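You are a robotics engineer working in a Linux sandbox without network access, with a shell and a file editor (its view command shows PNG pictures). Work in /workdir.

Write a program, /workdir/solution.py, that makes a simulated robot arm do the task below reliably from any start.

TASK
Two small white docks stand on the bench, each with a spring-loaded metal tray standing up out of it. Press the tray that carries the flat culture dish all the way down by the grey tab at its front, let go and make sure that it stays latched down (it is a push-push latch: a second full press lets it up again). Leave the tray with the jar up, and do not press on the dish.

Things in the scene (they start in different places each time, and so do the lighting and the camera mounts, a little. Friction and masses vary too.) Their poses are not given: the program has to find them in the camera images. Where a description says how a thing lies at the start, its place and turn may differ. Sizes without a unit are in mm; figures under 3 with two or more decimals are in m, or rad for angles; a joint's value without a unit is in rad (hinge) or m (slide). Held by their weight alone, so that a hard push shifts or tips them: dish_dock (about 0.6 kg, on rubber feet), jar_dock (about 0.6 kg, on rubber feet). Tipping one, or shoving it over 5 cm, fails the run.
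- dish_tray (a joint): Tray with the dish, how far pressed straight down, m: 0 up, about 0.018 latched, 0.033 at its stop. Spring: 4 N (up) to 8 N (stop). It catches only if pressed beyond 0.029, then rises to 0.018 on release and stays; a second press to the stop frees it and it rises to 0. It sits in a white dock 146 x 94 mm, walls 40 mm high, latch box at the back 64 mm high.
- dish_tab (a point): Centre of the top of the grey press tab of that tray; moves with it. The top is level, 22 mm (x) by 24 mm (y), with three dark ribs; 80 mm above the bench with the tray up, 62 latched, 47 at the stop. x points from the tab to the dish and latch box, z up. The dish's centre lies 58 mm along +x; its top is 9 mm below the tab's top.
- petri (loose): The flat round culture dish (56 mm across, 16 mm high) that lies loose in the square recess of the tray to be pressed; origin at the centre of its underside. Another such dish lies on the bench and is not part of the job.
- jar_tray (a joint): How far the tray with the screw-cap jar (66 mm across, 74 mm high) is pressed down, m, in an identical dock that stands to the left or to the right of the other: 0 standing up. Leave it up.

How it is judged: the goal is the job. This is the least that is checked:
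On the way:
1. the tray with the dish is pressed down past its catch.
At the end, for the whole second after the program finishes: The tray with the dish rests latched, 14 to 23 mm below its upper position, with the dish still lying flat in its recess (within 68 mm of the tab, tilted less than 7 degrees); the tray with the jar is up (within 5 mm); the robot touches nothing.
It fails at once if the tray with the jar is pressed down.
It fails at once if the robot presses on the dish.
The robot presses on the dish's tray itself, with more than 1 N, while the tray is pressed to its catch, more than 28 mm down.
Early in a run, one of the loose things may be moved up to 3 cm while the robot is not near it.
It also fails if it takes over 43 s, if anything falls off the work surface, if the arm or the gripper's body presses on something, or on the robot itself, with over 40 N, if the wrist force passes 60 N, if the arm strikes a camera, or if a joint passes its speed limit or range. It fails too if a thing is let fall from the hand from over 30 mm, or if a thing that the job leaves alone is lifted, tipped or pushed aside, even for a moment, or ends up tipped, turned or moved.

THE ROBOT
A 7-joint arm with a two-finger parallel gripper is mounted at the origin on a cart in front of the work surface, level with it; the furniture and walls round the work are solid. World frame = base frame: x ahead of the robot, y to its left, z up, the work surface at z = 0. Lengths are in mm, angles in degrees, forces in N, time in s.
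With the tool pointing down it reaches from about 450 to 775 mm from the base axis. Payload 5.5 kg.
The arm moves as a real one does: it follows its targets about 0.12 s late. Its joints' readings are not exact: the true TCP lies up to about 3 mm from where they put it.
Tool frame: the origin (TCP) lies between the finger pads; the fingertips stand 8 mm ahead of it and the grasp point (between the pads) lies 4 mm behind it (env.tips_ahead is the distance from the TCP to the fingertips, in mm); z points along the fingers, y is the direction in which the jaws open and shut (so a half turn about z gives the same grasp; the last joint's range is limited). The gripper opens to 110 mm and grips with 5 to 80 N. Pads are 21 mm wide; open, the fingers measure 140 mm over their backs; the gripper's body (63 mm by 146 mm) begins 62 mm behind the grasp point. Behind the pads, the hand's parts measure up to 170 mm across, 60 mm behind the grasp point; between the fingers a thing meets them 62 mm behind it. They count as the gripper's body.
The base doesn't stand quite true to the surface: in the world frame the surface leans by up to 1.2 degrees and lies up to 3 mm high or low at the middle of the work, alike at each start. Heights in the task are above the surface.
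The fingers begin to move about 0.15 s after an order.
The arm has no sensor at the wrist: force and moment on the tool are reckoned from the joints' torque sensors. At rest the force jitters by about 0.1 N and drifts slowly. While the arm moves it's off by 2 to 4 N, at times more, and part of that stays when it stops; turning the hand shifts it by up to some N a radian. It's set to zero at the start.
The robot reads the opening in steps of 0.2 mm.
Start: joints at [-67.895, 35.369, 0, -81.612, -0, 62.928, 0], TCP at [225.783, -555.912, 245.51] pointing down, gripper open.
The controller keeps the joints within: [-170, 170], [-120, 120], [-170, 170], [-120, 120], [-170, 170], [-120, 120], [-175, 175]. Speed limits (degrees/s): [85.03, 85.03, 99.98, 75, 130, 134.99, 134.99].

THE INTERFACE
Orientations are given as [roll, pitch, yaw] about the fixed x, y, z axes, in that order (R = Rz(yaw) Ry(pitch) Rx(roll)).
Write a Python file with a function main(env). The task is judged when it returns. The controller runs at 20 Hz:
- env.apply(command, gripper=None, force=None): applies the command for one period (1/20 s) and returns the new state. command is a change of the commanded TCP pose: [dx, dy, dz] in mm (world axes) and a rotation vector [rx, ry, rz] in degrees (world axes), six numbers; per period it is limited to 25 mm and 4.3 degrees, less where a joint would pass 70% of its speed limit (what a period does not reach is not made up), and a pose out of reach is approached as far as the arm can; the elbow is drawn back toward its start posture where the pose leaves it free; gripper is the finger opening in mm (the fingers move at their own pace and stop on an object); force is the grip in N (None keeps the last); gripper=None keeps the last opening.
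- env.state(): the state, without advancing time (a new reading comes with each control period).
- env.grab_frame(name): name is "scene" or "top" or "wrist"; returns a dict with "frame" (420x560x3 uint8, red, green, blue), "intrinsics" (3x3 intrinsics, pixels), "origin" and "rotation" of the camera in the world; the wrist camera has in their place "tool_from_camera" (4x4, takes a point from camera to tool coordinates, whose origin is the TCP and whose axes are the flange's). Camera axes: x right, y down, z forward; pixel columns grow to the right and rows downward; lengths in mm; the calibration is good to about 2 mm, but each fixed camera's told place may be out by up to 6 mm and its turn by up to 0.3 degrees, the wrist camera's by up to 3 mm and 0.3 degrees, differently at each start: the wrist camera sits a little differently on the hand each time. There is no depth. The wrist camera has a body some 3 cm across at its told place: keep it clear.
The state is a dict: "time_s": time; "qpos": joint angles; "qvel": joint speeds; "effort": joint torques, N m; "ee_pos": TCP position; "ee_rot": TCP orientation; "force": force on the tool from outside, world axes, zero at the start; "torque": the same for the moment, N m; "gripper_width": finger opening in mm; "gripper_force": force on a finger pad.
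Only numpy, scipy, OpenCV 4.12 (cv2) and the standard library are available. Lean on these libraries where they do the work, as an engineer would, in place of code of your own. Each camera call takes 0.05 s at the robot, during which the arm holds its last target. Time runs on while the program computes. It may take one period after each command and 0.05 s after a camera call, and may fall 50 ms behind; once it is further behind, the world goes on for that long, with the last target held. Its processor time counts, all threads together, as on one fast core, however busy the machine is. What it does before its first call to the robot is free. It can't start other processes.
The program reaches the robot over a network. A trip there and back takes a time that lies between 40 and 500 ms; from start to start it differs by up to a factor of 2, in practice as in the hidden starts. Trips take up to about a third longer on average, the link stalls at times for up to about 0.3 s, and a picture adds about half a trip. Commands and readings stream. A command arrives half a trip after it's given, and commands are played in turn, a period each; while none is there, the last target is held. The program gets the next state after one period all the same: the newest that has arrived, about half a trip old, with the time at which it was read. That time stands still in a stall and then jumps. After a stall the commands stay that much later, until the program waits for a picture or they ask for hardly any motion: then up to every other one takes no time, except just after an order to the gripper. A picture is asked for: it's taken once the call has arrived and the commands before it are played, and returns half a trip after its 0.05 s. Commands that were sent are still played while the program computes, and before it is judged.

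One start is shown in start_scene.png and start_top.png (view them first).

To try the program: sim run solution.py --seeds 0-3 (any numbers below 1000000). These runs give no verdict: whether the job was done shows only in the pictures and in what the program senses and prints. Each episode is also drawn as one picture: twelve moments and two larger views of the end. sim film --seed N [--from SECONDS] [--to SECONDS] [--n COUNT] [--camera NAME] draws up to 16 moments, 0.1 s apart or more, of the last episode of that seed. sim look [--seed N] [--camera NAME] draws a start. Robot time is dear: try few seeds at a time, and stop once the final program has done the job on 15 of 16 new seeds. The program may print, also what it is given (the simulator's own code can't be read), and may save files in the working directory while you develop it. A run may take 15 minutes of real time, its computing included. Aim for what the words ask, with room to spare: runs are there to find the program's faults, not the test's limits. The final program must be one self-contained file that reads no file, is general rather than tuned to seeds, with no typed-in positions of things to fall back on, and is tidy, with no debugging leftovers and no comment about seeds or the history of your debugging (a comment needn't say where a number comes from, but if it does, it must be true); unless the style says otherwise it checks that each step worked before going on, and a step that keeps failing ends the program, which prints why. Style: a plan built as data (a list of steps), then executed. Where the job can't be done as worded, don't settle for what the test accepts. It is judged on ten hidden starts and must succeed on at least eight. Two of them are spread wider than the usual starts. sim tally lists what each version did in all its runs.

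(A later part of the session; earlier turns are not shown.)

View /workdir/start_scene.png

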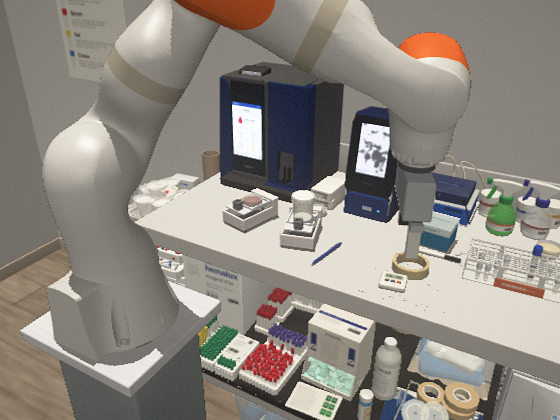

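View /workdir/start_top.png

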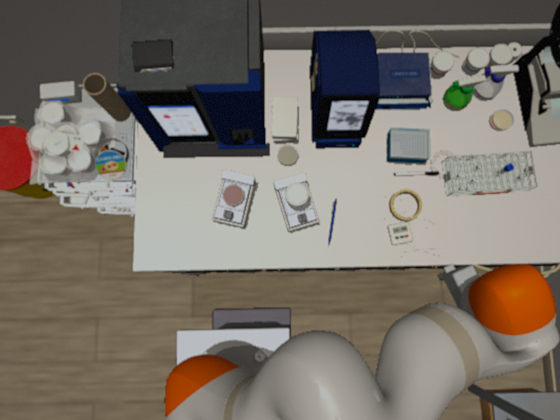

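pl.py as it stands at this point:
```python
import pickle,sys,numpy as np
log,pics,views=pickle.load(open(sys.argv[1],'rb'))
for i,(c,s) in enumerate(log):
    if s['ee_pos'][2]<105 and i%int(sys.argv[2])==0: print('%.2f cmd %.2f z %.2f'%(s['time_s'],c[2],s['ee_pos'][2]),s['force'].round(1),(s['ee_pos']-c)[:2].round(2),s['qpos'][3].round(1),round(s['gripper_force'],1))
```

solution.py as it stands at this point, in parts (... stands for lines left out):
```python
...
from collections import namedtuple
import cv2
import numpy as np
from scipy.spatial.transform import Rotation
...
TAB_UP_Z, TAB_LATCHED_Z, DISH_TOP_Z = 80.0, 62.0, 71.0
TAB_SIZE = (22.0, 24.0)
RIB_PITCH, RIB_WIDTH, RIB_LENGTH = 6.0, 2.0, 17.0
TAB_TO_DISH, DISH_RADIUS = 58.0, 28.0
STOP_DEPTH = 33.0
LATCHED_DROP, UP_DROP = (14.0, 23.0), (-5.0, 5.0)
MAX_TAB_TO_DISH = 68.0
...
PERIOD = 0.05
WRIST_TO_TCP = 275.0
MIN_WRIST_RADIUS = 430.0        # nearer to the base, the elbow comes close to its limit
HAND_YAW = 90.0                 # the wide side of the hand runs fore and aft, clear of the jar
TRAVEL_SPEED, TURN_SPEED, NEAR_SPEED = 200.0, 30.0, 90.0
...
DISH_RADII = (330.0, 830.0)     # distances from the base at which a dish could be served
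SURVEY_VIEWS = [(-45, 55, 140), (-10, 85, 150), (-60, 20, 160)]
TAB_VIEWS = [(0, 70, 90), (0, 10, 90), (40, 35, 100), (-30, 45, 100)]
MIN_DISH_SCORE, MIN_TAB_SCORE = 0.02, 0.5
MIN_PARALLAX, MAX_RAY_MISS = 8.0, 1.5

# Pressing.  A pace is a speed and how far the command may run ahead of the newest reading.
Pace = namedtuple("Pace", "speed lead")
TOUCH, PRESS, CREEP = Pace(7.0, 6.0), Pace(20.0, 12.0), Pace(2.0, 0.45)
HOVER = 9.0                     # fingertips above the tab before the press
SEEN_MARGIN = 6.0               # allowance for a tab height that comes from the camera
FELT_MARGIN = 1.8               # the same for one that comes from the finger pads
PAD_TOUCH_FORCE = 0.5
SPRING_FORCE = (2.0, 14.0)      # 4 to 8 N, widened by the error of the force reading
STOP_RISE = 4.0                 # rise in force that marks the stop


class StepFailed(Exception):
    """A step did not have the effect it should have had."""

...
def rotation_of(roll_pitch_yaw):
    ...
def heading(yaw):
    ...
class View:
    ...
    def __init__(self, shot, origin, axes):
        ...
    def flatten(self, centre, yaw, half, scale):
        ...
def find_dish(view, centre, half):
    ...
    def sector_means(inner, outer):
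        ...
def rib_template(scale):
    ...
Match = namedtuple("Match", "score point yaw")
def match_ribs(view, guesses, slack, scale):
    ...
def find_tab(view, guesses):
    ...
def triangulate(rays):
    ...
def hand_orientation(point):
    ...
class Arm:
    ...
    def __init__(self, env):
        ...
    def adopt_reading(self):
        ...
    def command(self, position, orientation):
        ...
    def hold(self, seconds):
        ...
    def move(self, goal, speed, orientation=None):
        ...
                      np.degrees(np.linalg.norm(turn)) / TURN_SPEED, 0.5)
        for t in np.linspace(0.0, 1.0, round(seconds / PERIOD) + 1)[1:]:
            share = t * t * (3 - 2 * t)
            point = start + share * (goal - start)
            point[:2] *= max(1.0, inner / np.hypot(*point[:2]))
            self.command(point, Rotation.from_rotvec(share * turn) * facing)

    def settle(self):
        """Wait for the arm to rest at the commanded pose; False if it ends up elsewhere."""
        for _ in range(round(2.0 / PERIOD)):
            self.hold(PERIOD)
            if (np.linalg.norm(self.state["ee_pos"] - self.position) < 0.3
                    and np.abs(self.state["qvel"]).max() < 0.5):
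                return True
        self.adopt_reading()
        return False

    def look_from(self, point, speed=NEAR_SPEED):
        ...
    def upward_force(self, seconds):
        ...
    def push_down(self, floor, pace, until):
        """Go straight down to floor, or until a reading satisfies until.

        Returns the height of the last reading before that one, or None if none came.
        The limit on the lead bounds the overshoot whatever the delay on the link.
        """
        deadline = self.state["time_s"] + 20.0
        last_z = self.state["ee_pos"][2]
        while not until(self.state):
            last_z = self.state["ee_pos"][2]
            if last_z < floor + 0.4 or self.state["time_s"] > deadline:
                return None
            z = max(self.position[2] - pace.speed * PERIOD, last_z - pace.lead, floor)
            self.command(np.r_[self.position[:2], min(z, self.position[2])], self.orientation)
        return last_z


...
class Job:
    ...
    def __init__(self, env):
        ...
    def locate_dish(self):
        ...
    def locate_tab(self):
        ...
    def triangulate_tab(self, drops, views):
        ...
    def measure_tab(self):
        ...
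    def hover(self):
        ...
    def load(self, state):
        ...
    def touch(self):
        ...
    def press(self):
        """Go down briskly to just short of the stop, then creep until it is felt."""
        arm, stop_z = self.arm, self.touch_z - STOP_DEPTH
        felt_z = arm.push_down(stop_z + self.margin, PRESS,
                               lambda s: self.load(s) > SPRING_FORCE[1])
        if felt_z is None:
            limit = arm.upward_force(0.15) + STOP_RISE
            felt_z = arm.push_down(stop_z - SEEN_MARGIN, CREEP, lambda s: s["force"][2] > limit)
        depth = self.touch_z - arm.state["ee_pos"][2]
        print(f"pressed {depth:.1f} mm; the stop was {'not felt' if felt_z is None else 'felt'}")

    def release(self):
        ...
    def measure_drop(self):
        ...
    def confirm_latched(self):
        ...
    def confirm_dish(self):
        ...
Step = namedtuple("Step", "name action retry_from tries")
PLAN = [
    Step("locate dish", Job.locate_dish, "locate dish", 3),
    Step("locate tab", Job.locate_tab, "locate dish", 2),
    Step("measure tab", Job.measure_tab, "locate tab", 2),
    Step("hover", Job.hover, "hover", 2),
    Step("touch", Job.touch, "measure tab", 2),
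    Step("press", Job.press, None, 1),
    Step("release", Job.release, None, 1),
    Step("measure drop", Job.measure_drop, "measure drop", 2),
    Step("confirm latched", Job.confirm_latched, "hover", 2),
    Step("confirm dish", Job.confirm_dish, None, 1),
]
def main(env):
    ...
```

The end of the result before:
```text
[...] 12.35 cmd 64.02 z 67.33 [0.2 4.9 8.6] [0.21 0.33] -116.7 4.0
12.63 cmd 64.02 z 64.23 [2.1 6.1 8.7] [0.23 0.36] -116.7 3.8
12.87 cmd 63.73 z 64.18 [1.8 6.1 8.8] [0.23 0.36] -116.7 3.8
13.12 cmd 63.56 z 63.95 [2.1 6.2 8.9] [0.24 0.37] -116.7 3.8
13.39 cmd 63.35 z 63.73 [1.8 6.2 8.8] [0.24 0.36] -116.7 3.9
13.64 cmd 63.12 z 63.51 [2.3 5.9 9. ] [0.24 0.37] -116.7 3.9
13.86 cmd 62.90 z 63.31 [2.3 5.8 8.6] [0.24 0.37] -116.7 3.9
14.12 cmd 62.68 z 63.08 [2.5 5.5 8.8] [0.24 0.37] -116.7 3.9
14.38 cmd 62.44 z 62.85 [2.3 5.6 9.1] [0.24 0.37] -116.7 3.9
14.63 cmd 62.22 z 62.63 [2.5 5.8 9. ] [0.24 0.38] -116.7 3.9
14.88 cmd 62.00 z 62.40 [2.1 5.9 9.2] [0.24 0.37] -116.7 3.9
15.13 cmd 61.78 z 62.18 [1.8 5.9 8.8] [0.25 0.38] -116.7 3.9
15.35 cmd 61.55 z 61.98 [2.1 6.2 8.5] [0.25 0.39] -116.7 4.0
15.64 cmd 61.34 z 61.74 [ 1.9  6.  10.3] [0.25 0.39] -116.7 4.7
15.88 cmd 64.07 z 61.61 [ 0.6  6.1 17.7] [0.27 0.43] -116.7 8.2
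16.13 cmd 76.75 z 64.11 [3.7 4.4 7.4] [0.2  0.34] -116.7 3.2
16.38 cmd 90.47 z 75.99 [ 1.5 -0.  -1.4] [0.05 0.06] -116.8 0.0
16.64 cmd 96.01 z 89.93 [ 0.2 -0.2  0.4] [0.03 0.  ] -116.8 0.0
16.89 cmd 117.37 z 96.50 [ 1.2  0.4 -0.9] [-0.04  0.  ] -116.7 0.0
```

```bash
cd /workdir; python3 - <<'E'
s=open('solution.py').read()
def rep(a,b):
    global s
    assert s.count(a)==1,a
    s=s.replace(a,b)
rep("Pace(2.0, 0.45)","Pace(2.0, 0.3)")
rep("""            if (np.linalg.norm(self.state["ee_pos"] - self.position) < 0.3
                    and np.abs(self.state["qvel"]).max() < 0.5):
                return True
""","""            if self.rests_within(0.3):
                return True
""")
rep("    def settle(self):",'''    def rests_within(self, distance):
        """Whether the newest reading shows the arm at rest this near the commanded place."""
        return (np.linalg.norm(self.state["ee_pos"] - self.position) < distance
                and np.abs(self.state["qvel"]).max() < 0.4)

    def settle(self):''')
rep("""            if last_z < floor + 0.4 or self.state["time_s"] > deadline:
""","""            arrived = self.position[2] <= floor and self.rests_within(2.0)
            if arrived or self.state["time_s"] > deadline:
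""")
rep("""            felt_z = arm.push_down(stop_z - SEEN_MARGIN, CREEP, lambda s: s["force"][2] > limit)
""","""            sag = np.clip(arm.state["ee_pos"][2] - arm.position[2], 0.0, MAX_SAG)
            felt_z = arm.push_down(stop_z - SEEN_MARGIN, Pace(CREEP.speed, CREEP.lead + sag),
                                   lambda s: s["force"][2] > limit)
""")
rep("PAD_TOUCH_FORCE = 0.5\n","MAX_SAG = 0.6                   # how far the spring may hold the arm above its command\nPAD_TOUCH_FORCE = 0.5\n")
open('solution.py','w').write(s)
E
cat solution.py hook.py > dev.py; sim run dev.py --seeds 31,35; python3 pl.py $(ls -t d/r_*|head -1) 8
cat solution.py hook.py > dev2.py; cat >> dev2.py <<'E'
MIN_WRIST_RADIUS=475.
_n=[0]
def _press(j):
    _n[0]+=1
    if _n[0]==1: j.arm.push_down(j.touch_z-22,PRESS,lambda s:False)
    else: print('margin',j.margin);Job.press(j)
PLAN[5]=_wrap(PLAN[5]._replace(action=_press))
E
sim run dev2.py --seeds 68;python3 pl.py $(ls -t d/r_*|head -1) 8
```

```text
seed 31: ran (20.74 s, 0.15 s of it while the program computed)
  peaks (forces smoothed over 0.04 s; joint_speed as a share of its limit): {'wrist_N': 16.64, 'joint_speed': 0.36}
  printed:
    0.0 locate dish [ 554. -357.   71.]
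      tab (0.95, [494.0, -365.8, 80.0], 1.5)
    3.2 locate tab [ 548. -363.   71.]
      tab (0.93, [494.0, -366.0, 80.0], 0.0)
      tab (0.94, [494.3, -366.3, 80.0], 1.5)
    6.2 measure tab [ 494.3 -366.    78.9]
    7.7 hover 
    9.5 touch 
    pressed 33.3 mm; the stop was felt
    14.6 press 
    16.3 release 
      tab (0.94, [494.8, -366.0, 60.9], 1.5)
      tab (0.93, [494.3, -366.0, 60.9], 0.0)
    the tab stands 18.0 mm below its upper position
    19.2 measure drop 
    19.2 confirm latched 
    19.2 confirm dish 
    done: the tray with the dish is latched down
    tag 76294
seed 35: ran (19.89 s, 0.15 s of it while the program computed)
  peaks (forces smoothed over 0.04 s; joint_speed as a share of its limit): {'wrist_N': 15.97, 'joint_speed': 0.4}
  printed:
    0.0 locate dish [ 473. -468.   71.]
      tab (0.96, [416.8, -474.4, 80.0], 3.0)
    2.5 locate tab [ 473. -471.   71.]
      tab (0.94, [416.3, -474.1, 80.0], 3.0)
      tab (0.95, [416.4, -475.6, 80.0], 3.0)
    5.6 measure tab [ 416.9 -474.2   74.4]
    7.1 hover 
    8.4 touch 
    pressed 33.7 mm; the stop was felt
    13.8 press 
    15.5 release 
      tab (0.96, [417.2, -474.0, 56.4], 3.0)
      tab (0.96, [417.1, -473.9, 56.4], 3.0)
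    the tab stands 18.4 mm below its upper position
    18.4 measure drop 
    18.4 confirm latched 
    18.4 confirm dish 
    done: the tray with the dish is latched down
    tag 20702
seed 31 drawn, picture: /workdir/pics/film_10_31.png
seed 35 drawn, picture: /workdir/pics/film_10_35.png
2 run
6.78 cmd 91.38 z 92.06 [-1.5  0.2 -0.6] [-0.08  0.18] -79.3 0.0
7.17 cmd 90.68 z 91.39 [-1.5  1.6  0.3] [0.01 0.  ] -79.3 0.0
7.58 cmd 87.88 z 89.94 [-0.7  0.7 -0.4] [ 0. -0.] -79.3 0.0
7.98 cmd 85.08 z 87.23 [-1.   0.9 -0.8] [ 0. -0.] -79.3 0.0
8.33 cmd 82.28 z 84.87 [-2.3  1.8 -1.7] [-0.   -0.01] -79.3 0.0
8.73 cmd 74.93 z 82.09 [-2.   3.1  3.8] [ 0.04 -0.01] -79.3 2.3
9.18 cmd 66.93 z 73.55 [-1.8  3.   7.5] [0.09 0.08] -79.3 2.9
9.58 cmd 58.93 z 65.56 [-0.5  4.2  7.7] [0.14 0.17] -79.2 3.3
9.98 cmd 53.67 z 57.58 [-1.2  5.7  7.9] [0.2  0.26] -79.2 3.9
10.38 cmd 53.67 z 53.86 [-0.1  5.7  8. ] [0.23 0.31] -79.2 3.8
10.78 cmd 53.22 z 53.63 [-0.6  6.   8.2] [0.22 0.31] -79.1 3.8
11.18 cmd 52.86 z 53.29 [-0.2  5.8  8.8] [0.22 0.32] -79.1 3.9
11.58 cmd 52.52 z 52.96 [-0.1  5.9  8.7] [0.23 0.33] -79.1 3.9
11.97 cmd 52.19 z 52.65 [-0.   5.6  8.8] [0.23 0.32] -79.1 3.9
12.37 cmd 51.89 z 52.33 [0.2 5.9 9.3] [0.24 0.33] -79.1 3.9
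12.78 cmd 51.55 z 52.00 [0.1 5.9 9.9] [0.24 0.33] -79.1 3.9
13.18 cmd 51.19 z 51.64 [0.2 6.  9.6] [0.23 0.34] -79.1 3.9
13.57 cmd 50.86 z 51.31 [0.1 5.7 9.4] [0.25 0.34] -79.1 4.0
13.96 cmd 53.49 z 51.09 [-1.   6.9 14.4] [0.25 0.33] -79.1 6.5
14.36 cmd 75.10 z 56.71 [0.6 4.4 5.7] [0.18 0.29] -79.2 2.9
14.75 cmd 87.88 z 76.78 [-0.1 -1.   0.2] [ 0.08 -0.09] -79.3 0.0
15.18 cmd 132.72 z 86.13 [-0.5 -0.  -1.8] [-0.03  0.04] -79.3 0.0
seed 68: ran (29.22 s, 0.12 s of it while the program computed)
  peaks (forces smoothed over 0.04 s; joint_speed as a share of its limit): {'wrist_N': 17.2, 'joint_speed': 0.39}
  printed:
    0.0 locate dish [485. -81.  71.]
      tab (0.95, [423.6, -66.8, 80.0], -16.5)
    4.0 locate tab [479. -84.  71.]
      tab (0.95, [423.5, -67.1, 80.0], -16.5)
      tab (0.95, [423.7, -66.4, 80.0], -16.5)
    7.0 measure tab [423.6 -67.1  82.7]
    8.4 hover 
    9.6 touch 
    11.1 press 
    12.5 release 
      tab (0.95, [423.8, -67.1, 82.7], -16.5)
      tab (0.96, [423.4, -67.2, 82.7], -16.5)
    the tab stands -0.3 mm below its upper position
    15.3 measure drop 
    15.3 confirm latched 
    confirm latched: the tray came up again
    17.0 hover 
    18.2 touch 
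    margin 1.8
    pressed 33.8 mm; the stop was felt
    23.3 press 
    25.0 release 
      tab (0.96, [424.0, -66.9, 64.7], -16.5)
      tab (0.96, [423.7, -66.8, 64.7], -16.5)
    the tab stands 18.3 mm below its upper position
    27.8 measure drop 
    27.8 confirm latched 
    27.8 confirm dish 
    done: the tray with the dish is latched down
    tag 22343
seed 68 drawn, picture: /workdir/pics/film_11_68.png
1 run
8.14 cmd 99.55 z 99.83 [ 1.1 -0.9 -1.1] [-0.07  0.07] -109.0 0.0
8.52 cmd 98.85 z 99.55 [ 1.1 -0.8 -0.6] [ 0. -0.] -109.0 0.0
8.93 cmd 96.05 z 98.02 [ 0.7 -0.9 -0.1] [0.01 0.01] -109.0 0.0
9.30 cmd 93.25 z 95.39 [ 1.3 -0.8 -0.6] [0.   0.01] -109.0 0.0
9.64 cmd 89.15 z 93.01 [ 1.  -1.7  0.7] [0.   0.01] -109.0 0.9
10.14 cmd 81.15 z 89.45 [ 0.  -1.   4.5] [0.01 0.03] -109.0 2.3
10.53 cmd 73.15 z 81.71 [1.3 0.6 3.8] [0.05 0.09] -109.0 2.8
10.92 cmd 71.35 z 74.06 [1.4 2.1 6.3] [0.1  0.17] -109.0 3.3
11.34 cmd 77.97 z 71.48 [1.2 2.5 6.4] [0.08 0.19] -108.9 3.1
11.72 cmd 94.14 z 84.94 [0.4 0.5 2.4] [0.02 0.08] -109.0 1.5
12.12 cmd 134.88 z 102.14 [ 1.6 -1.4 -2.9] [-0.07  0.01] -109.0 0.0
16.68 cmd 99.55 z 100.06 [ 0.9 -0.5 -1.1] [-0.07  0.47] -109.0 0.0
17.08 cmd 98.85 z 99.55 [ 1.3 -0.3 -0.8] [0.01 0.01] -109.0 0.0
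17.48 cmd 96.05 z 97.90 [ 0.8 -0.2 -0.6] [0.01 0.  ] -109.0 0.0
17.88 cmd 93.25 z 95.17 [ 0.8 -1.  -1.1] [0.01 0.  ] -109.0 0.0
18.27 cmd 89.80 z 92.42 [-0.  -0.7  4.2] [-0.01  0.01] -109.0 2.0
18.66 cmd 81.80 z 87.66 [0.1 0.3 4.5] [0.02 0.04] -109.0 2.4
19.07 cmd 73.80 z 79.53 [0.2 1.4 4.4] [0.06 0.11] -109.0 2.9
19.48 cmd 65.80 z 71.22 [1.7 3.4 6.8] [0.11 0.19] -108.9 3.5
19.87 cmd 62.10 z 63.62 [2.1 4.1 7.4] [0.16 0.26] -108.9 4.0
20.19 cmd 61.90 z 62.24 [2.4 4.3 7.2] [0.14 0.29] -108.9 3.8
20.67 cmd 61.55 z 61.95 [2.3 3.8 7.3] [0.16 0.29] -108.9 3.8
21.06 cmd 61.21 z 61.61 [2.1 4.2 7.6] [0.16 0.28] -108.9 3.8
21.47 cmd 60.83 z 61.22 [1.9 3.7 7.6] [0.17 0.29] -108.9 3.9
21.87 cmd 60.45 z 60.84 [2.2 4.1 7.5] [0.17 0.3 ] -108.9 3.9
22.27 cmd 60.06 z 60.46 [1.9 4.7 8. ] [0.17 0.3 ] -108.9 3.9
22.68 cmd 59.70 z 60.09 [1.8 4.8 7.9] [0.18 0.3 ] -108.8 3.9
23.07 cmd 59.29 z 59.70 [1.8 5.1 7.8] [0.18 0.3 ] -108.8 4.0
23.46 cmd 61.93 z 59.45 [ 1.   6.  15.4] [0.18 0.34] -108.8 7.5
23.88 cmd 83.53 z 68.84 [1.4 2.9 3.2] [0.1  0.22] -108.9 2.5
24.26 cmd 96.30 z 88.92 [ 1.1 -0.5 -1.2] [ 0.05 -0.01] -109.0 0.0
```

View /workdir/pics/film_10_31.png

```bash
cd /workdir; sed -n 1,52p solution.py; sed -n '/--- motion/,$p' solution.py
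```

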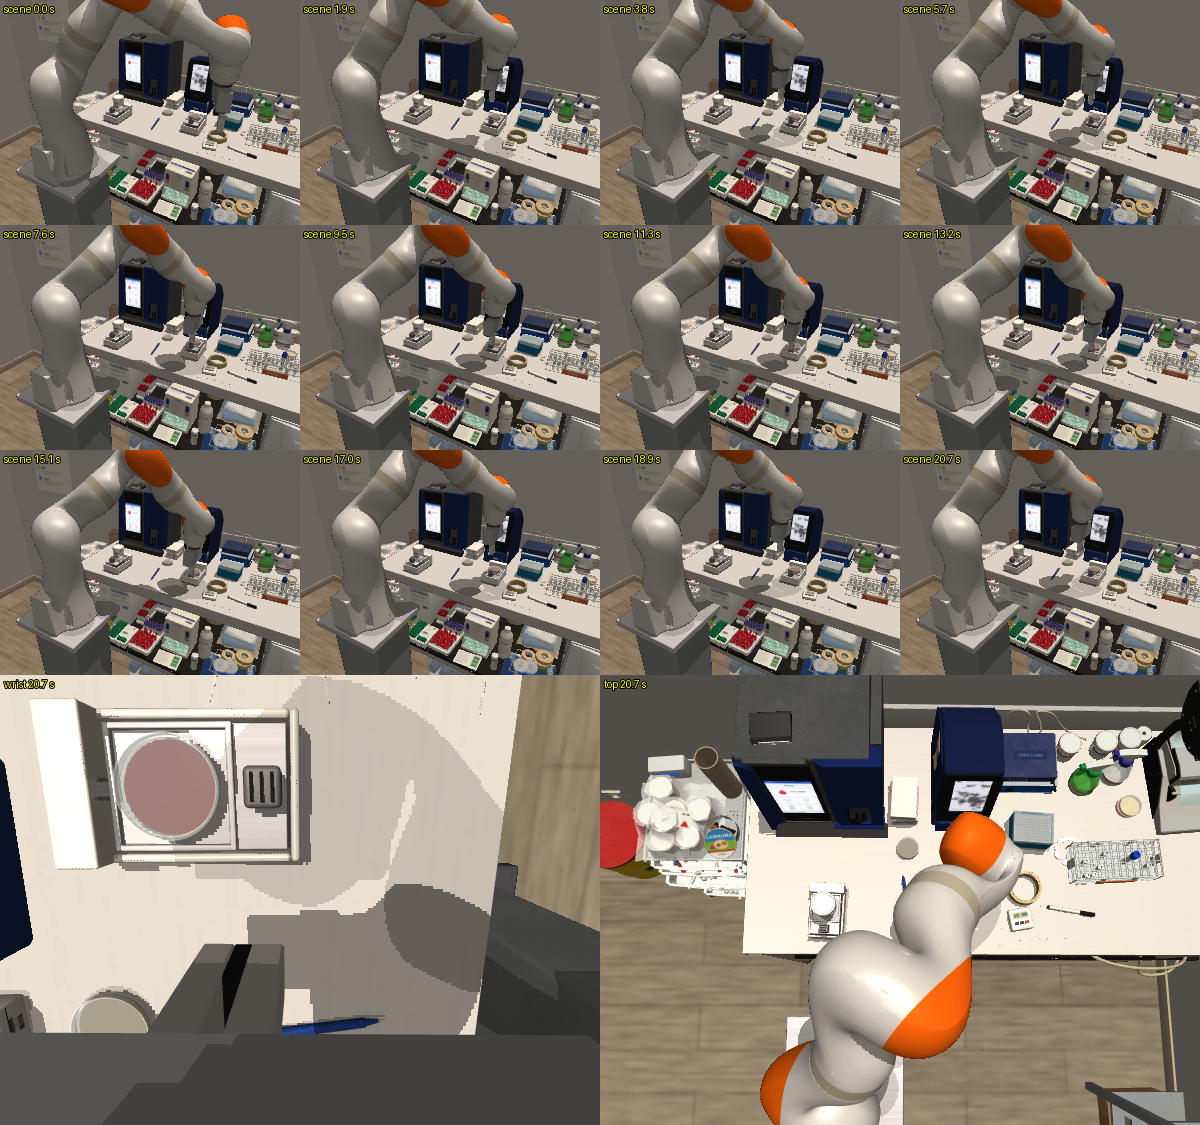

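```text
"""Latch the tray that carries the culture dish by pressing its grey tab.

The top camera finds the red dish, the wrist camera finds the ribbed tab beside it and
triangulates it, the shut fingers press it until they feel the stop, and the wrist camera
measures it again to see that the tray stayed down.  Units: mm, degrees, N, s.
"""
from collections import namedtuple

import cv2
import numpy as np
from scipy.spatial.transform import Rotation

# The dock.
TAB_UP_Z, TAB_LATCHED_Z, DISH_TOP_Z = 80.0, 62.0, 71.0
TAB_SIZE = (22.0, 24.0)
RIB_PITCH, RIB_WIDTH, RIB_LENGTH = 6.0, 2.0, 17.0
TAB_TO_DISH, DISH_RADIUS = 58.0, 28.0
STOP_DEPTH = 33.0
LATCHED_DROP, UP_DROP = (14.0, 23.0), (-5.0, 5.0)
MAX_TAB_TO_DISH = 68.0

# The robot.
PERIOD = 0.05
WRIST_TO_TCP = 275.0
MIN_WRIST_RADIUS = 430.0        # nearer to the base, the elbow comes close to its limit
HAND_YAW = 90.0                 # the wide side of the hand runs fore and aft, clear of the jar
TRAVEL_SPEED, TURN_SPEED, NEAR_SPEED = 200.0, 30.0, 90.0

# Looking.  Viewpoints are TCP offsets from the thing looked at; later ones are spares.
DISH_RADII = (330.0, 830.0)     # distances from the base at which a dish could be served
SURVEY_VIEWS = [(-45, 55, 140), (-10, 85, 150), (-60, 20, 160)]
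TAB_VIEWS = [(0, 70, 90), (0, 10, 90), (40, 35, 100), (-30, 45, 100)]
MIN_DISH_SCORE, MIN_TAB_SCORE = 0.02, 0.5
MIN_PARALLAX, MAX_RAY_MISS = 8.0, 1.5

# Pressing.  A pace is a speed and how far the command may run ahead of the newest reading.
Pace = namedtuple("Pace", "speed lead")
TOUCH, PRESS, CREEP = Pace(7.0, 6.0), Pace(20.0, 12.0), Pace(2.0, 0.3)
HOVER = 9.0                     # fingertips above the tab before the press
SEEN_MARGIN = 6.0               # allowance for a tab height that comes from the camera
FELT_MARGIN = 1.8               # the same for one that comes from the finger pads
MAX_SAG = 0.6                   # how far the spring may hold the arm above its command
PAD_TOUCH_FORCE = 0.5
SPRING_FORCE = (2.0, 14.0)      # 4 to 8 N, widened by the error of the force reading
STOP_RISE = 4.0                 # rise in force that marks the stop


class StepFailed(Exception):
    """A step did not have the effect it should have had."""


# ---------------------------------------------------------------- vision
# ---------------------------------------------------------------- motion

def hand_orientation(point):
    """Fingers down; close to the base they lean inward, which keeps the wrist in reach."""
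    radius = np.hypot(point[0], point[1])
    lean = np.arcsin(np.clip((MIN_WRIST_RADIUS - radius) / WRIST_TO_TCP, 0.0, 0.35))
    axis = np.array([-point[1], point[0], 0.0]) / radius
    return Rotation.from_rotvec(lean * axis) * rotation_of([180.0, 0.0, HAND_YAW])


class Arm:
    """Streams commands, with the fingers shut, and keeps track of the commanded pose."""

    def __init__(self, env):
        self.env = env
        self.state = env.state()
        self.adopt_reading()

    def adopt_reading(self):
        self.position = np.array(self.state["ee_pos"], float)
        self.orientation = rotation_of(self.state["ee_rot"])

    def command(self, position, orientation):
        turn = (orientation * self.orientation.inv()).as_rotvec(degrees=True)
        self.state = self.env.apply(np.r_[position - self.position, turn], gripper=0.0, force=20.0)
        self.position, self.orientation = position, orientation

    def hold(self, seconds):
        for _ in range(round(seconds / PERIOD)):
            self.command(self.position, self.orientation)

    def move(self, goal, speed, orientation=None):
        """Move smoothly to goal in a straight line, bent outward where it nears the base."""
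        if orientation is None:
            orientation = hand_orientation(goal)
        start, facing = self.position, self.orientation
        inner = min(np.hypot(*start[:2]), np.hypot(*goal[:2]), MIN_WRIST_RADIUS + 20.0)
        turn = (orientation * facing.inv()).as_rotvec()
        seconds = max(np.linalg.norm(goal - start) / speed,
                      np.degrees(np.linalg.norm(turn)) / TURN_SPEED, 0.5)
        for t in np.linspace(0.0, 1.0, round(seconds / PERIOD) + 1)[1:]:
            share = t * t * (3 - 2 * t)
            point = start + share * (goal - start)
            point[:2] *= max(1.0, inner / np.hypot(*point[:2]))
            self.command(point, Rotation.from_rotvec(share * turn) * facing)

    def rests_within(self, distance):
        """Whether the newest reading shows the arm at rest this near the commanded place."""
        return (np.linalg.norm(self.state["ee_pos"] - self.position) < distance
                and np.abs(self.state["qvel"]).max() < 0.4)

    def settle(self):
        """Wait for the arm to rest at the commanded pose; False if it ends up elsewhere."""
        for _ in range(round(2.0 / PERIOD)):
            self.hold(PERIOD)
            if self.rests_within(0.3):
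                return True
        self.adopt_reading()
        return False

    def look_from(self, point, speed=NEAR_SPEED):
        """Take a wrist picture with the TCP at rest at point."""
        self.move(point, speed)
        self.hold(0.5)
        shot = self.env.grab_frame("wrist")
        self.settle()
        mount = np.asarray(shot["tool_from_camera"])
        hand = rotation_of(self.state["ee_rot"]).as_matrix()
        return View(shot, self.state["ee_pos"] + hand @ mount[:3, 3], hand @ mount[:3, :3])

    def upward_force(self, seconds):
        """Mean upward force on the hand while it holds still."""
        readings = []
        for _ in range(round(seconds / PERIOD)):
            self.hold(PERIOD)
            readings.append(self.state["force"][2])
        return float(np.mean(readings))

    def push_down(self, floor, pace, until):
        """Go straight down to floor, or until a reading satisfies until.

        Returns the height of the last reading before that one, or None if none came.
        The limit on the lead bounds the overshoot whatever the delay on the link.
        """
        deadline = self.state["time_s"] + 20.0
        last_z = self.state["ee_pos"][2]
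        while not until(self.state):
            last_z = self.state["ee_pos"][2]
            arrived = self.position[2] <= floor and self.rests_within(2.0)
            if arrived or self.state["time_s"] > deadline:
                return None
            z = max(self.position[2] - pace.speed * PERIOD, last_z - pace.lead, floor)
            self.command(np.r_[self.position[:2], min(z, self.position[2])], self.orientation)
        return last_z


# ---------------------------------------------------------------- the steps

class Job:
    """The steps of the job, and what they have found out so far."""

    def __init__(self, env):
        self.env = env
        self.arm = Arm(env)
        self.home = self.arm.position
        self.dish = None            # centre of the dish's top
        self.tab = None             # centre of the tab's top with the tray up
        self.yaw = None             # direction from the tab to the dish
        self.touch_z = None         # TCP height at which the fingertips meet the tab
        self.margin = None          # how far touch_z may be out
        self.rest_force = None      # upward force read with the hand free
        self.drop = None            # how far the tab stayed down after the press
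        self.view = None            # the latest close picture of the tab

    def locate_dish(self):
        if np.linalg.norm(self.arm.position - self.home) > 1.0:
            self.arm.move(self.home, TRAVEL_SPEED)      # out of the top camera's way
        shot = self.env.grab_frame("top")
        view = View(shot, shot["origin"], rotation_of(shot["rotation"]).as_matrix())
        reach = DISH_RADII[1]
        self.dish = find_dish(view, np.array([reach, 0.0, DISH_TOP_Z]), reach)
        if self.dish is None:
            raise StepFailed("no culture dish in the top picture")

    def locate_tab(self):
        for offset in SURVEY_VIEWS:
            view = self.arm.look_from(self.dish + offset, TRAVEL_SPEED)
            dish = find_dish(view, self.dish, 100.0)
            if dish is None:
                continue
            above = np.r_[dish[:2], TAB_UP_Z]
            tab = find_tab(view, [(above - TAB_TO_DISH * heading(yaw), yaw)
                                  for yaw in range(-180, 180, 6)])
            if tab is not None:
                self.dish, self.tab, self.yaw = dish, tab.point, tab.yaw
                return
        raise StepFailed("no dish with a ribbed tab beside it in the wrist pictures")

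    def triangulate_tab(self, drops, views):
        """Where the tab is now, given that it is about one of drops below self.tab."""
        guesses = [(self.tab - [0.0, 0.0, drop], self.yaw) for drop in drops]
        rays = []
        for offset in views:
            view = self.view = self.arm.look_from(self.tab + offset)
            tab = find_tab(view, guesses)
            if tab is None:
                continue
            direction = tab.point - view.origin
            ray = (view.origin, direction / np.linalg.norm(direction))
            for earlier in rays:
                point = triangulate([earlier, ray])
                if point is not None:
                    return point
            rays.append(ray)
        raise StepFailed("the tab was not seen alike from two places")

    def measure_tab(self):
        tab = self.triangulate_tab([0.0], TAB_VIEWS)
        if abs(tab[2] - TAB_UP_Z) > 15.0:
            raise StepFailed(f"the tab seems to stand {tab[2]:.0f} mm high")
        self.tab = tab

    def hover(self):
        orientation = hand_orientation(self.tab)
        touch = self.tab - orientation.apply([0.0, 0.0, self.env.tips_ahead])
        self.touch_z, self.margin = touch[2], SEEN_MARGIN
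        self.arm.move(touch + [0.0, 0.0, HOVER], NEAR_SPEED, orientation)
        if not self.arm.settle():
            raise StepFailed("the hand did not arrive above the tab")
        if self.arm.state["gripper_width"] > 3.0:
            raise StepFailed("the fingers did not shut")
        self.rest_force = self.arm.upward_force(0.2)

    def load(self, state):
        return state["force"][2] - self.rest_force

    def touch(self):
        felt_z = self.arm.push_down(
            self.touch_z - SEEN_MARGIN - 2.0, TOUCH,
            lambda s: s["gripper_force"] > PAD_TOUCH_FORCE or self.load(s) > SPRING_FORCE[1])
        if self.load(self.arm.state) > SPRING_FORCE[1]:
            self.release()
            raise StepFailed("the fingers met something that does not give way")
        if felt_z is None:
            if self.arm.upward_force(0.3) - self.rest_force < SPRING_FORCE[0]:
                self.release()
                raise StepFailed("the fingers did not meet the tab")
        elif felt_z > self.touch_z - SEEN_MARGIN:
            self.touch_z, self.margin = felt_z, FELT_MARGIN

    def press(self):
        """Go down briskly to just short of the stop, then creep until it is felt."""
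        arm, stop_z = self.arm, self.touch_z - STOP_DEPTH
        felt_z = arm.push_down(stop_z + self.margin, PRESS,
                               lambda s: self.load(s) > SPRING_FORCE[1])
        if felt_z is None:
            limit = arm.upward_force(0.15) + STOP_RISE
            sag = np.clip(arm.state["ee_pos"][2] - arm.position[2], 0.0, MAX_SAG)
            felt_z = arm.push_down(stop_z - SEEN_MARGIN, Pace(CREEP.speed, CREEP.lead + sag),
                                   lambda s: s["force"][2] > limit)
        depth = self.touch_z - arm.state["ee_pos"][2]
        print(f"pressed {depth:.1f} mm; the stop was {'not felt' if felt_z is None else 'felt'}")

    def release(self):
        arm = self.arm
        arm.move(np.r_[arm.position[:2], self.touch_z], 2 * PRESS.speed, arm.orientation)
        arm.move(arm.position + [0.0, 0.0, 70.0], NEAR_SPEED, arm.orientation)

    def measure_drop(self):
        views = [TAB_VIEWS[1], TAB_VIEWS[0]] + TAB_VIEWS[2:]
        tab = self.triangulate_tab([0.0, TAB_UP_Z - TAB_LATCHED_Z], views)
        self.drop = self.tab[2] - tab[2]
        print(f"the tab stands {self.drop:.1f} mm below its upper position")
        # A second press would free a latched tray, so a doubtful reading must not lead to one.
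        if not any(low <= self.drop <= high for low, high in (LATCHED_DROP, UP_DROP)):
            raise StepFailed("the tray seems neither up nor latched")

    def confirm_latched(self):
        if self.drop < LATCHED_DROP[0]:
            raise StepFailed("the tray came up again")

    def confirm_dish(self):
        level = self.tab[2] - self.drop - (TAB_UP_Z - DISH_TOP_Z)
        dish = find_dish(self.view, np.r_[self.dish[:2], level], 100.0)
        if dish is None or np.linalg.norm((dish - self.tab)[:2]) > MAX_TAB_TO_DISH:
            raise StepFailed("the dish is not seen in its recess")


# When a step fails, the plan goes back to retry_from, until that step has had its tries.
Step = namedtuple("Step", "name action retry_from tries")

PLAN = [
    Step("locate dish", Job.locate_dish, "locate dish", 3),
    Step("locate tab", Job.locate_tab, "locate dish", 2),
    Step("measure tab", Job.measure_tab, "locate tab", 2),
    Step("hover", Job.hover, "hover", 2),
    Step("touch", Job.touch, "measure tab", 2),
    Step("press", Job.press, None, 1),
    Step("release", Job.release, None, 1),
    Step("measure drop", Job.measure_drop, "measure drop", 2),
    Step("confirm latched", Job.confirm_latched, "hover", 2),
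    Step("confirm dish", Job.confirm_dish, None, 1),
]


def main(env):
    job = Job(env)
    names = [step.name for step in PLAN]
    failures = dict.fromkeys(names, 0)
    index = 0
    while index < len(PLAN):
        step = PLAN[index]
        try:
            step.action(job)
            index += 1
        except StepFailed as reason:
            failures[step.name] += 1
            print(f"{step.name}: {reason}")
            if failures[step.name] >= step.tries:
                print("giving up")
                return
            index = names.index(step.retry_from)
    print("done: the tray with the dish is latched down")
```

```bash
cd /workdir; sed -i 's/(-10, 85, 150), (-60, 20, 160)/(-85, 80, 150), (-60, 20, 160)/; s/(40, 35, 100), (-30, 45, 100)/(-45, 35, 100), (-40, 90, 100)/' solution.py
sed -i 's/^# The robot\.$/# The robot./' solution.py
sim run solution.py --seeds 16,27; sim run solution.py --seeds 5000-5007
```

```text
seed 16: ran (20.1 s, 0.15 s of it while the program computed)
  peaks (forces smoothed over 0.04 s; joint_speed as a share of its limit): {'wrist_N': 16.95, 'joint_speed': 0.37}
  printed:
    pressed 33.5 mm; the stop was felt
    the tab stands 17.2 mm below its upper position
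    done: the tray with the dish is latched down
seed 27: ran (20.65 s, 0.17 s of it while the program computed)
  peaks (forces smoothed over 0.04 s; joint_speed as a share of its limit): {'wrist_N': 19.46, 'joint_speed': 0.37}
  printed:
    pressed 33.4 mm; the stop was felt
    the tab stands 18.9 mm below its upper position
    done: the tray with the dish is latched down
seed 16 drawn, picture: /workdir/pics/film_13_16.png
seed 27 drawn, picture: /workdir/pics/film_13_27.png
2 run
seed 5000: ran (19.62 s, 0.15 s of it while the program computed)
  peaks (forces smoothed over 0.04 s; joint_speed as a share of its limit): {'wrist_N': 18.52, 'joint_speed': 0.36}
  printed:
    pressed 33.5 mm; the stop was felt
    the tab stands 18.1 mm below its upper position
    done: the tray with the dish is latched down
seed 5001: ran (19.32 s, 0.16 s of it while the program computed)
  peaks (forces smoothed over 0.04 s; joint_speed as a share of its limit): {'wrist_N': 17.92, 'joint_speed': 0.37}
  printed:
    pressed 33.4 mm; the stop was felt
    the tab stands 17.3 mm below its upper position
    done: the tray with the dish is latched down
seed 5002: ran (22.03 s, 0.14 s of it while the program computed)
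  peaks (forces smoothed over 0.04 s; joint_speed as a share of its limit): {'wrist_N': 19.56, 'joint_speed': 0.45}
  printed:
    pressed 33.4 mm; the stop was felt
    the tab stands 18.7 mm below its upper position
    done: the tray with the dish is latched down
seed 5003: ran (18.75 s, 0.15 s of it while the program computed)
  peaks (forces smoothed over 0.04 s; joint_speed as a share of its limit): {'wrist_N': 17.14, 'joint_speed': 0.38}
  printed:
    pressed 33.4 mm; the stop was felt
    the tab stands 18.3 mm below its upper position
    done: the tray with the dish is latched down
seed 5004: ran (18.66 s, 0.12 s of it while the program computed)
  peaks (forces smoothed over 0.04 s; joint_speed as a share of its limit): {'wrist_N': 16.45, 'joint_speed': 0.39}
  printed:
    pressed 33.4 mm; the stop was felt
    the tab stands 18.8 mm below its upper position
    done: the tray with the dish is latched down
seed 5005: ran (22.43 s, 0.14 s of it while the program computed)
  peaks (forces smoothed over 0.04 s; joint_speed as a share of its limit): {'wrist_N': 20.78, 'joint_speed': 0.44}
  printed:
    pressed 33.3 mm; the stop was felt
    the tab stands 18.7 mm below its upper position
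    done: the tray with the dish is latched down
seed 5006: ran (20.67 s, 0.15 s of it while the program computed)
  peaks (forces smoothed over 0.04 s; joint_speed as a share of its limit): {'wrist_N': 18.21, 'joint_speed': 0.4}
  printed:
    pressed 33.4 mm; the stop was felt
    the tab stands 17.8 mm below its upper position
    done: the tray with the dish is latched down
seed 5007: ran (20.81 s, 0.17 s of it while the program computed)
  peaks (forces smoothed over 0.04 s; joint_speed as a share of its limit): {'wrist_N': 17.08, 'joint_speed': 0.37}
  printed:
    pressed 33.5 mm; the stop was felt
    the tab stands 18.3 mm below its upper position
    done: the tray with the dish is latched down
seed 5000 drawn, picture: /workdir/pics/film_21_5000.png
seed 5001 drawn, picture: /workdir/pics/film_21_5001.png
seed 5002 drawn, picture: /workdir/pics/film_21_5002.png
seed 5003 drawn, picture: /workdir/pics/film_21_5003.png
seed 5004 drawn, picture: /workdir/pics/film_21_5004.png
seed 5005 drawn, picture: /workdir/pics/film_21_5005.png
seed 5006 drawn, picture: /workdir/pics/film_21_5006.png
seed 5007 drawn, picture: /workdir/pics/film_21_5007.png
8 run
```

```bash
cd /workdir; sim film --seed 27 --from 8 --to 16 --n 4 --camera scene; sim run solution.py --seeds 5008-5015; sim tally
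python3 -c "
import cv2,numpy as np,glob
fs=sorted(glob.glob('pics/film_*_50[01]?.png'),key=lambda f:f[-8:])
im=[cv2.resize(cv2.imread(f)[675:],None,fx=.5,fy=.5,interpolation=3) for f in fs]
im+= [im[0]*0]*2
cv2.imwrite('m.png',np.vstack([np.hstack(im[i:i+3]) for i in range(0,18,3)]))"
```

View /workdir/m.png

View /workdir/pics/film_13_16.png

```text
picture: /workdir/pics/part_0_27.png
seed 5008: ran (19.37 s, 0.13 s of it while the program computed)
  peaks (forces smoothed over 0.04 s; joint_speed as a share of its limit): {'wrist_N': 18.04, 'joint_speed': 0.37}
  printed:
    pressed 33.5 mm; the stop was felt
    the tab stands 17.6 mm below its upper position
    done: the tray with the dish is latched down
seed 5009: ran (21.39 s, 0.15 s of it while the program computed)
  peaks (forces smoothed over 0.04 s; joint_speed as a share of its limit): {'wrist_N': 17.95, 'joint_speed': 0.37}
  printed:
    pressed 33.6 mm; the stop was felt
    the tab stands 17.9 mm below its upper position
    done: the tray with the dish is latched down
seed 5010: ran (22.37 s, 0.15 s of it while the program computed)
  peaks (forces smoothed over 0.04 s; joint_speed as a share of its limit): {'wrist_N': 19.77, 'joint_speed': 0.44}
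  printed:
    pressed 33.5 mm; the stop was felt
    the tab stands 18.3 mm below its upper position
    done: the tray with the dish is latched down
seed 5011: ran (20.05 s, 0.16 s of it while the program computed)
  peaks (forces smoothed over 0.04 s; joint_speed as a share of its limit): {'wrist_N': 17.6, 'joint_speed': 0.37}
  printed:
    pressed 33.6 mm; the stop was felt
    the tab stands 18.0 mm below its upper position
    done: the tray with the dish is latched down
seed 5012: ran (23.01 s, 0.12 s of it while the program computed)
  peaks (forces smoothed over 0.04 s; joint_speed as a share of its limit): {'wrist_N': 19.33, 'joint_speed': 0.44}
  printed:
    pressed 34.0 mm; the stop was felt
    the tab stands 17.3 mm below its upper position
    done: the tray with the dish is latched down
seed 5013: ran (19.47 s, 0.14 s of it while the program computed)
  peaks (forces smoothed over 0.04 s; joint_speed as a share of its limit): {'wrist_N': 18.4, 'joint_speed': 0.37}
  printed:
    pressed 33.3 mm; the stop was felt
    the tab stands 18.0 mm below its upper position
    done: the tray with the dish is latched down
seed 5014: ran (20.85 s, 0.14 s of it while the program computed)
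  peaks (forces smoothed over 0.04 s; joint_speed as a share of its limit): {'wrist_N': 19.93, 'joint_speed': 0.38}
  printed:
    pressed 33.5 mm; the stop was felt
    the tab stands 18.8 mm below its upper position
    done: the tray with the dish is latched down
seed 5015: ran (21.62 s, 0.16 s of it while the program computed)
  peaks (forces smoothed over 0.04 s; joint_speed as a share of its limit): {'wrist_N': 16.73, 'joint_speed': 0.36}
  printed:
    pressed 33.4 mm; the stop was felt
    the tab stands 18.7 mm below its upper position
    done: the tray with the dish is latched down
seed 5008 drawn, picture: /workdir/pics/film_29_5008.png
seed 5009 drawn, picture: /workdir/pics/film_29_5009.png
seed 5010 drawn, picture: /workdir/pics/film_29_5010.png
seed 5011 drawn, picture: /workdir/pics/film_29_5011.png
seed 5012 drawn, picture: /workdir/pics/film_29_5012.png
seed 5013 drawn, picture: /workdir/pics/film_29_5013.png
seed 5014 drawn, picture: /workdir/pics/film_29_5014.png
seed 5015 drawn, picture: /workdir/pics/film_29_5015.png
8 run
version 1, probe.py: 1 runs, on seeds 1; peak wrist force 0 N, highest fall 0 mm, largest shift of a thing to be left alone 0 mm
version 2, probe.py: 2 runs, on seeds 20,24; peak wrist force 4 N, highest fall 0 mm, largest shift of a thing to be left alone 0 mm
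version 3, dev.py: 2 runs, on seeds 22,24; peak wrist force 49 N, highest fall 0 mm, largest shift of a thing to be left alone 0 mm
version 4, dev.py: 3 runs, on seeds 20-21,64; peak wrist force 20 N, highest fall 0 mm, largest shift of a thing to be left alone 0 mm
version 5, dev.py: 2 runs, on seeds 31,35; peak wrist force 17 N, highest fall 0 mm, largest shift of a thing to be left alone 0 mm
version 6, dev2.py: 1 runs, on seeds 68; peak wrist force 17 N, highest fall 0 mm, largest shift of a thing to be left alone 0 mm
version 7, solution.py as it stands: 18 runs, on seeds 16,27,5000-5015; peak wrist force 21 N, highest fall 0 mm, largest shift of a thing to be left alone 0 mm
```

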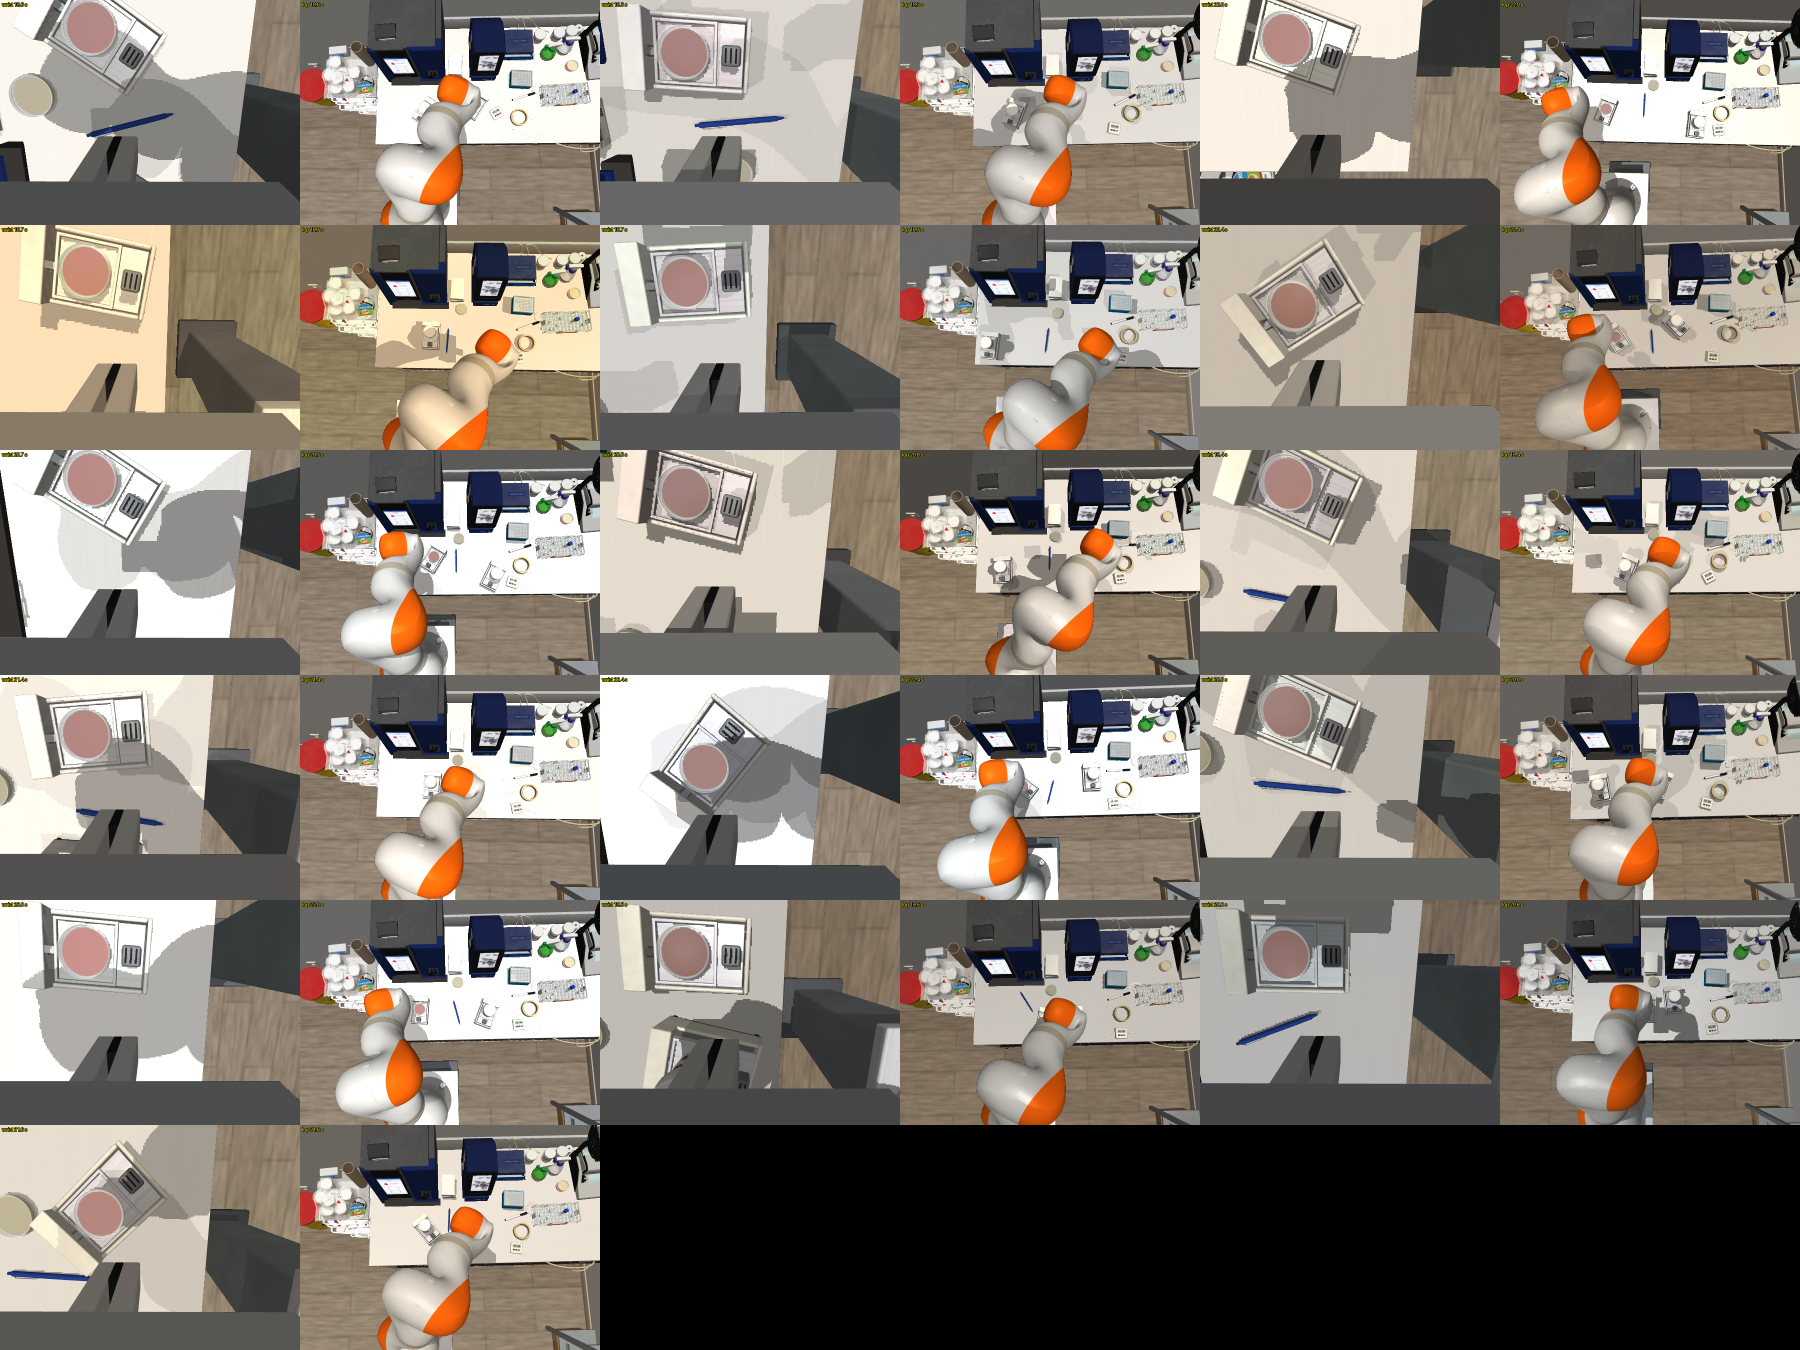

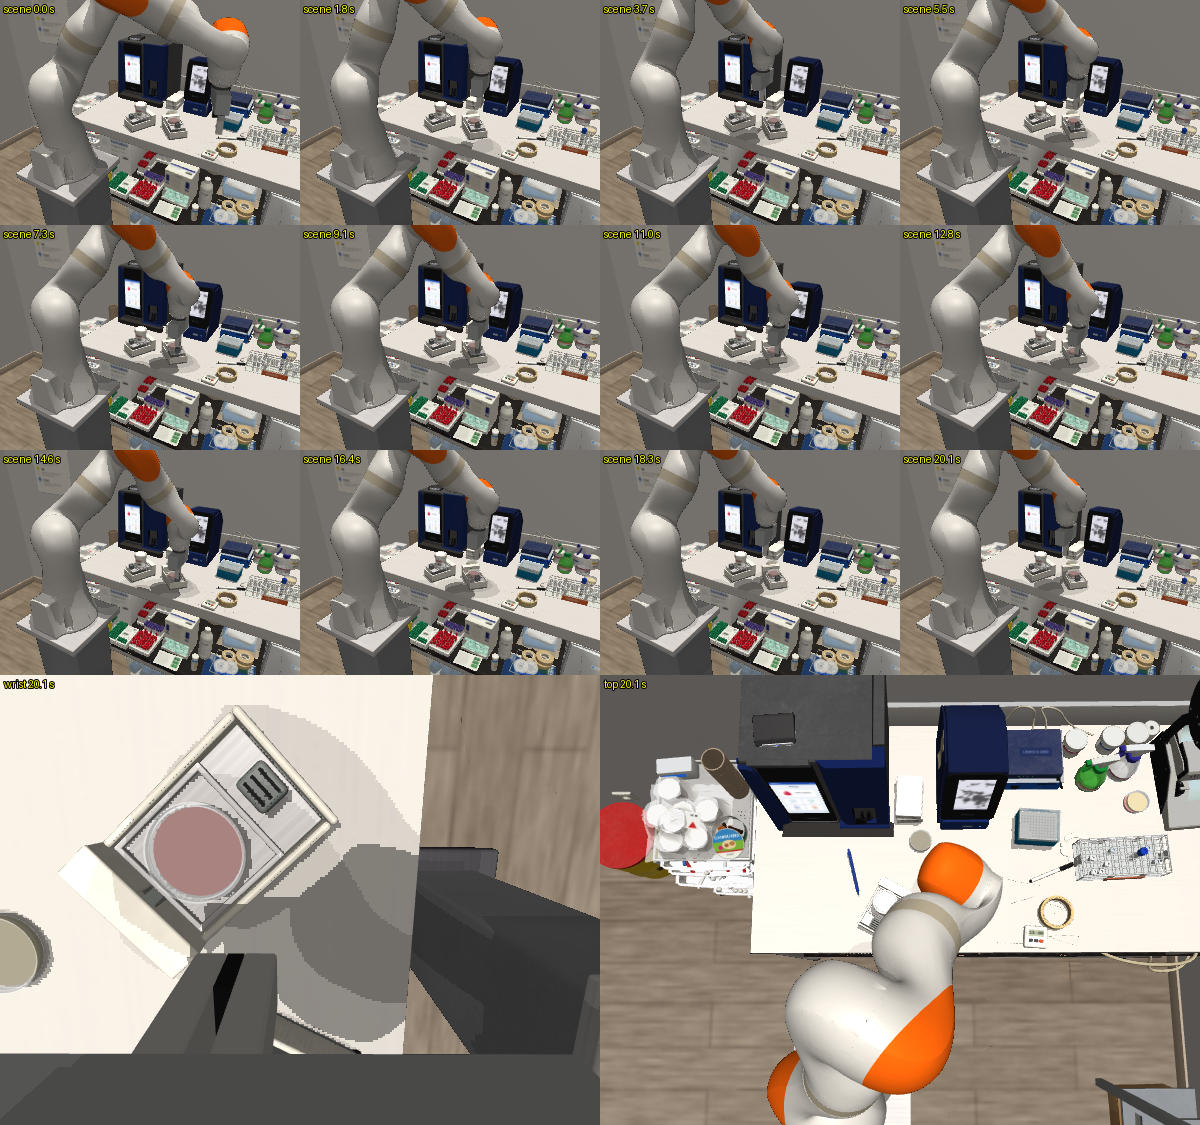

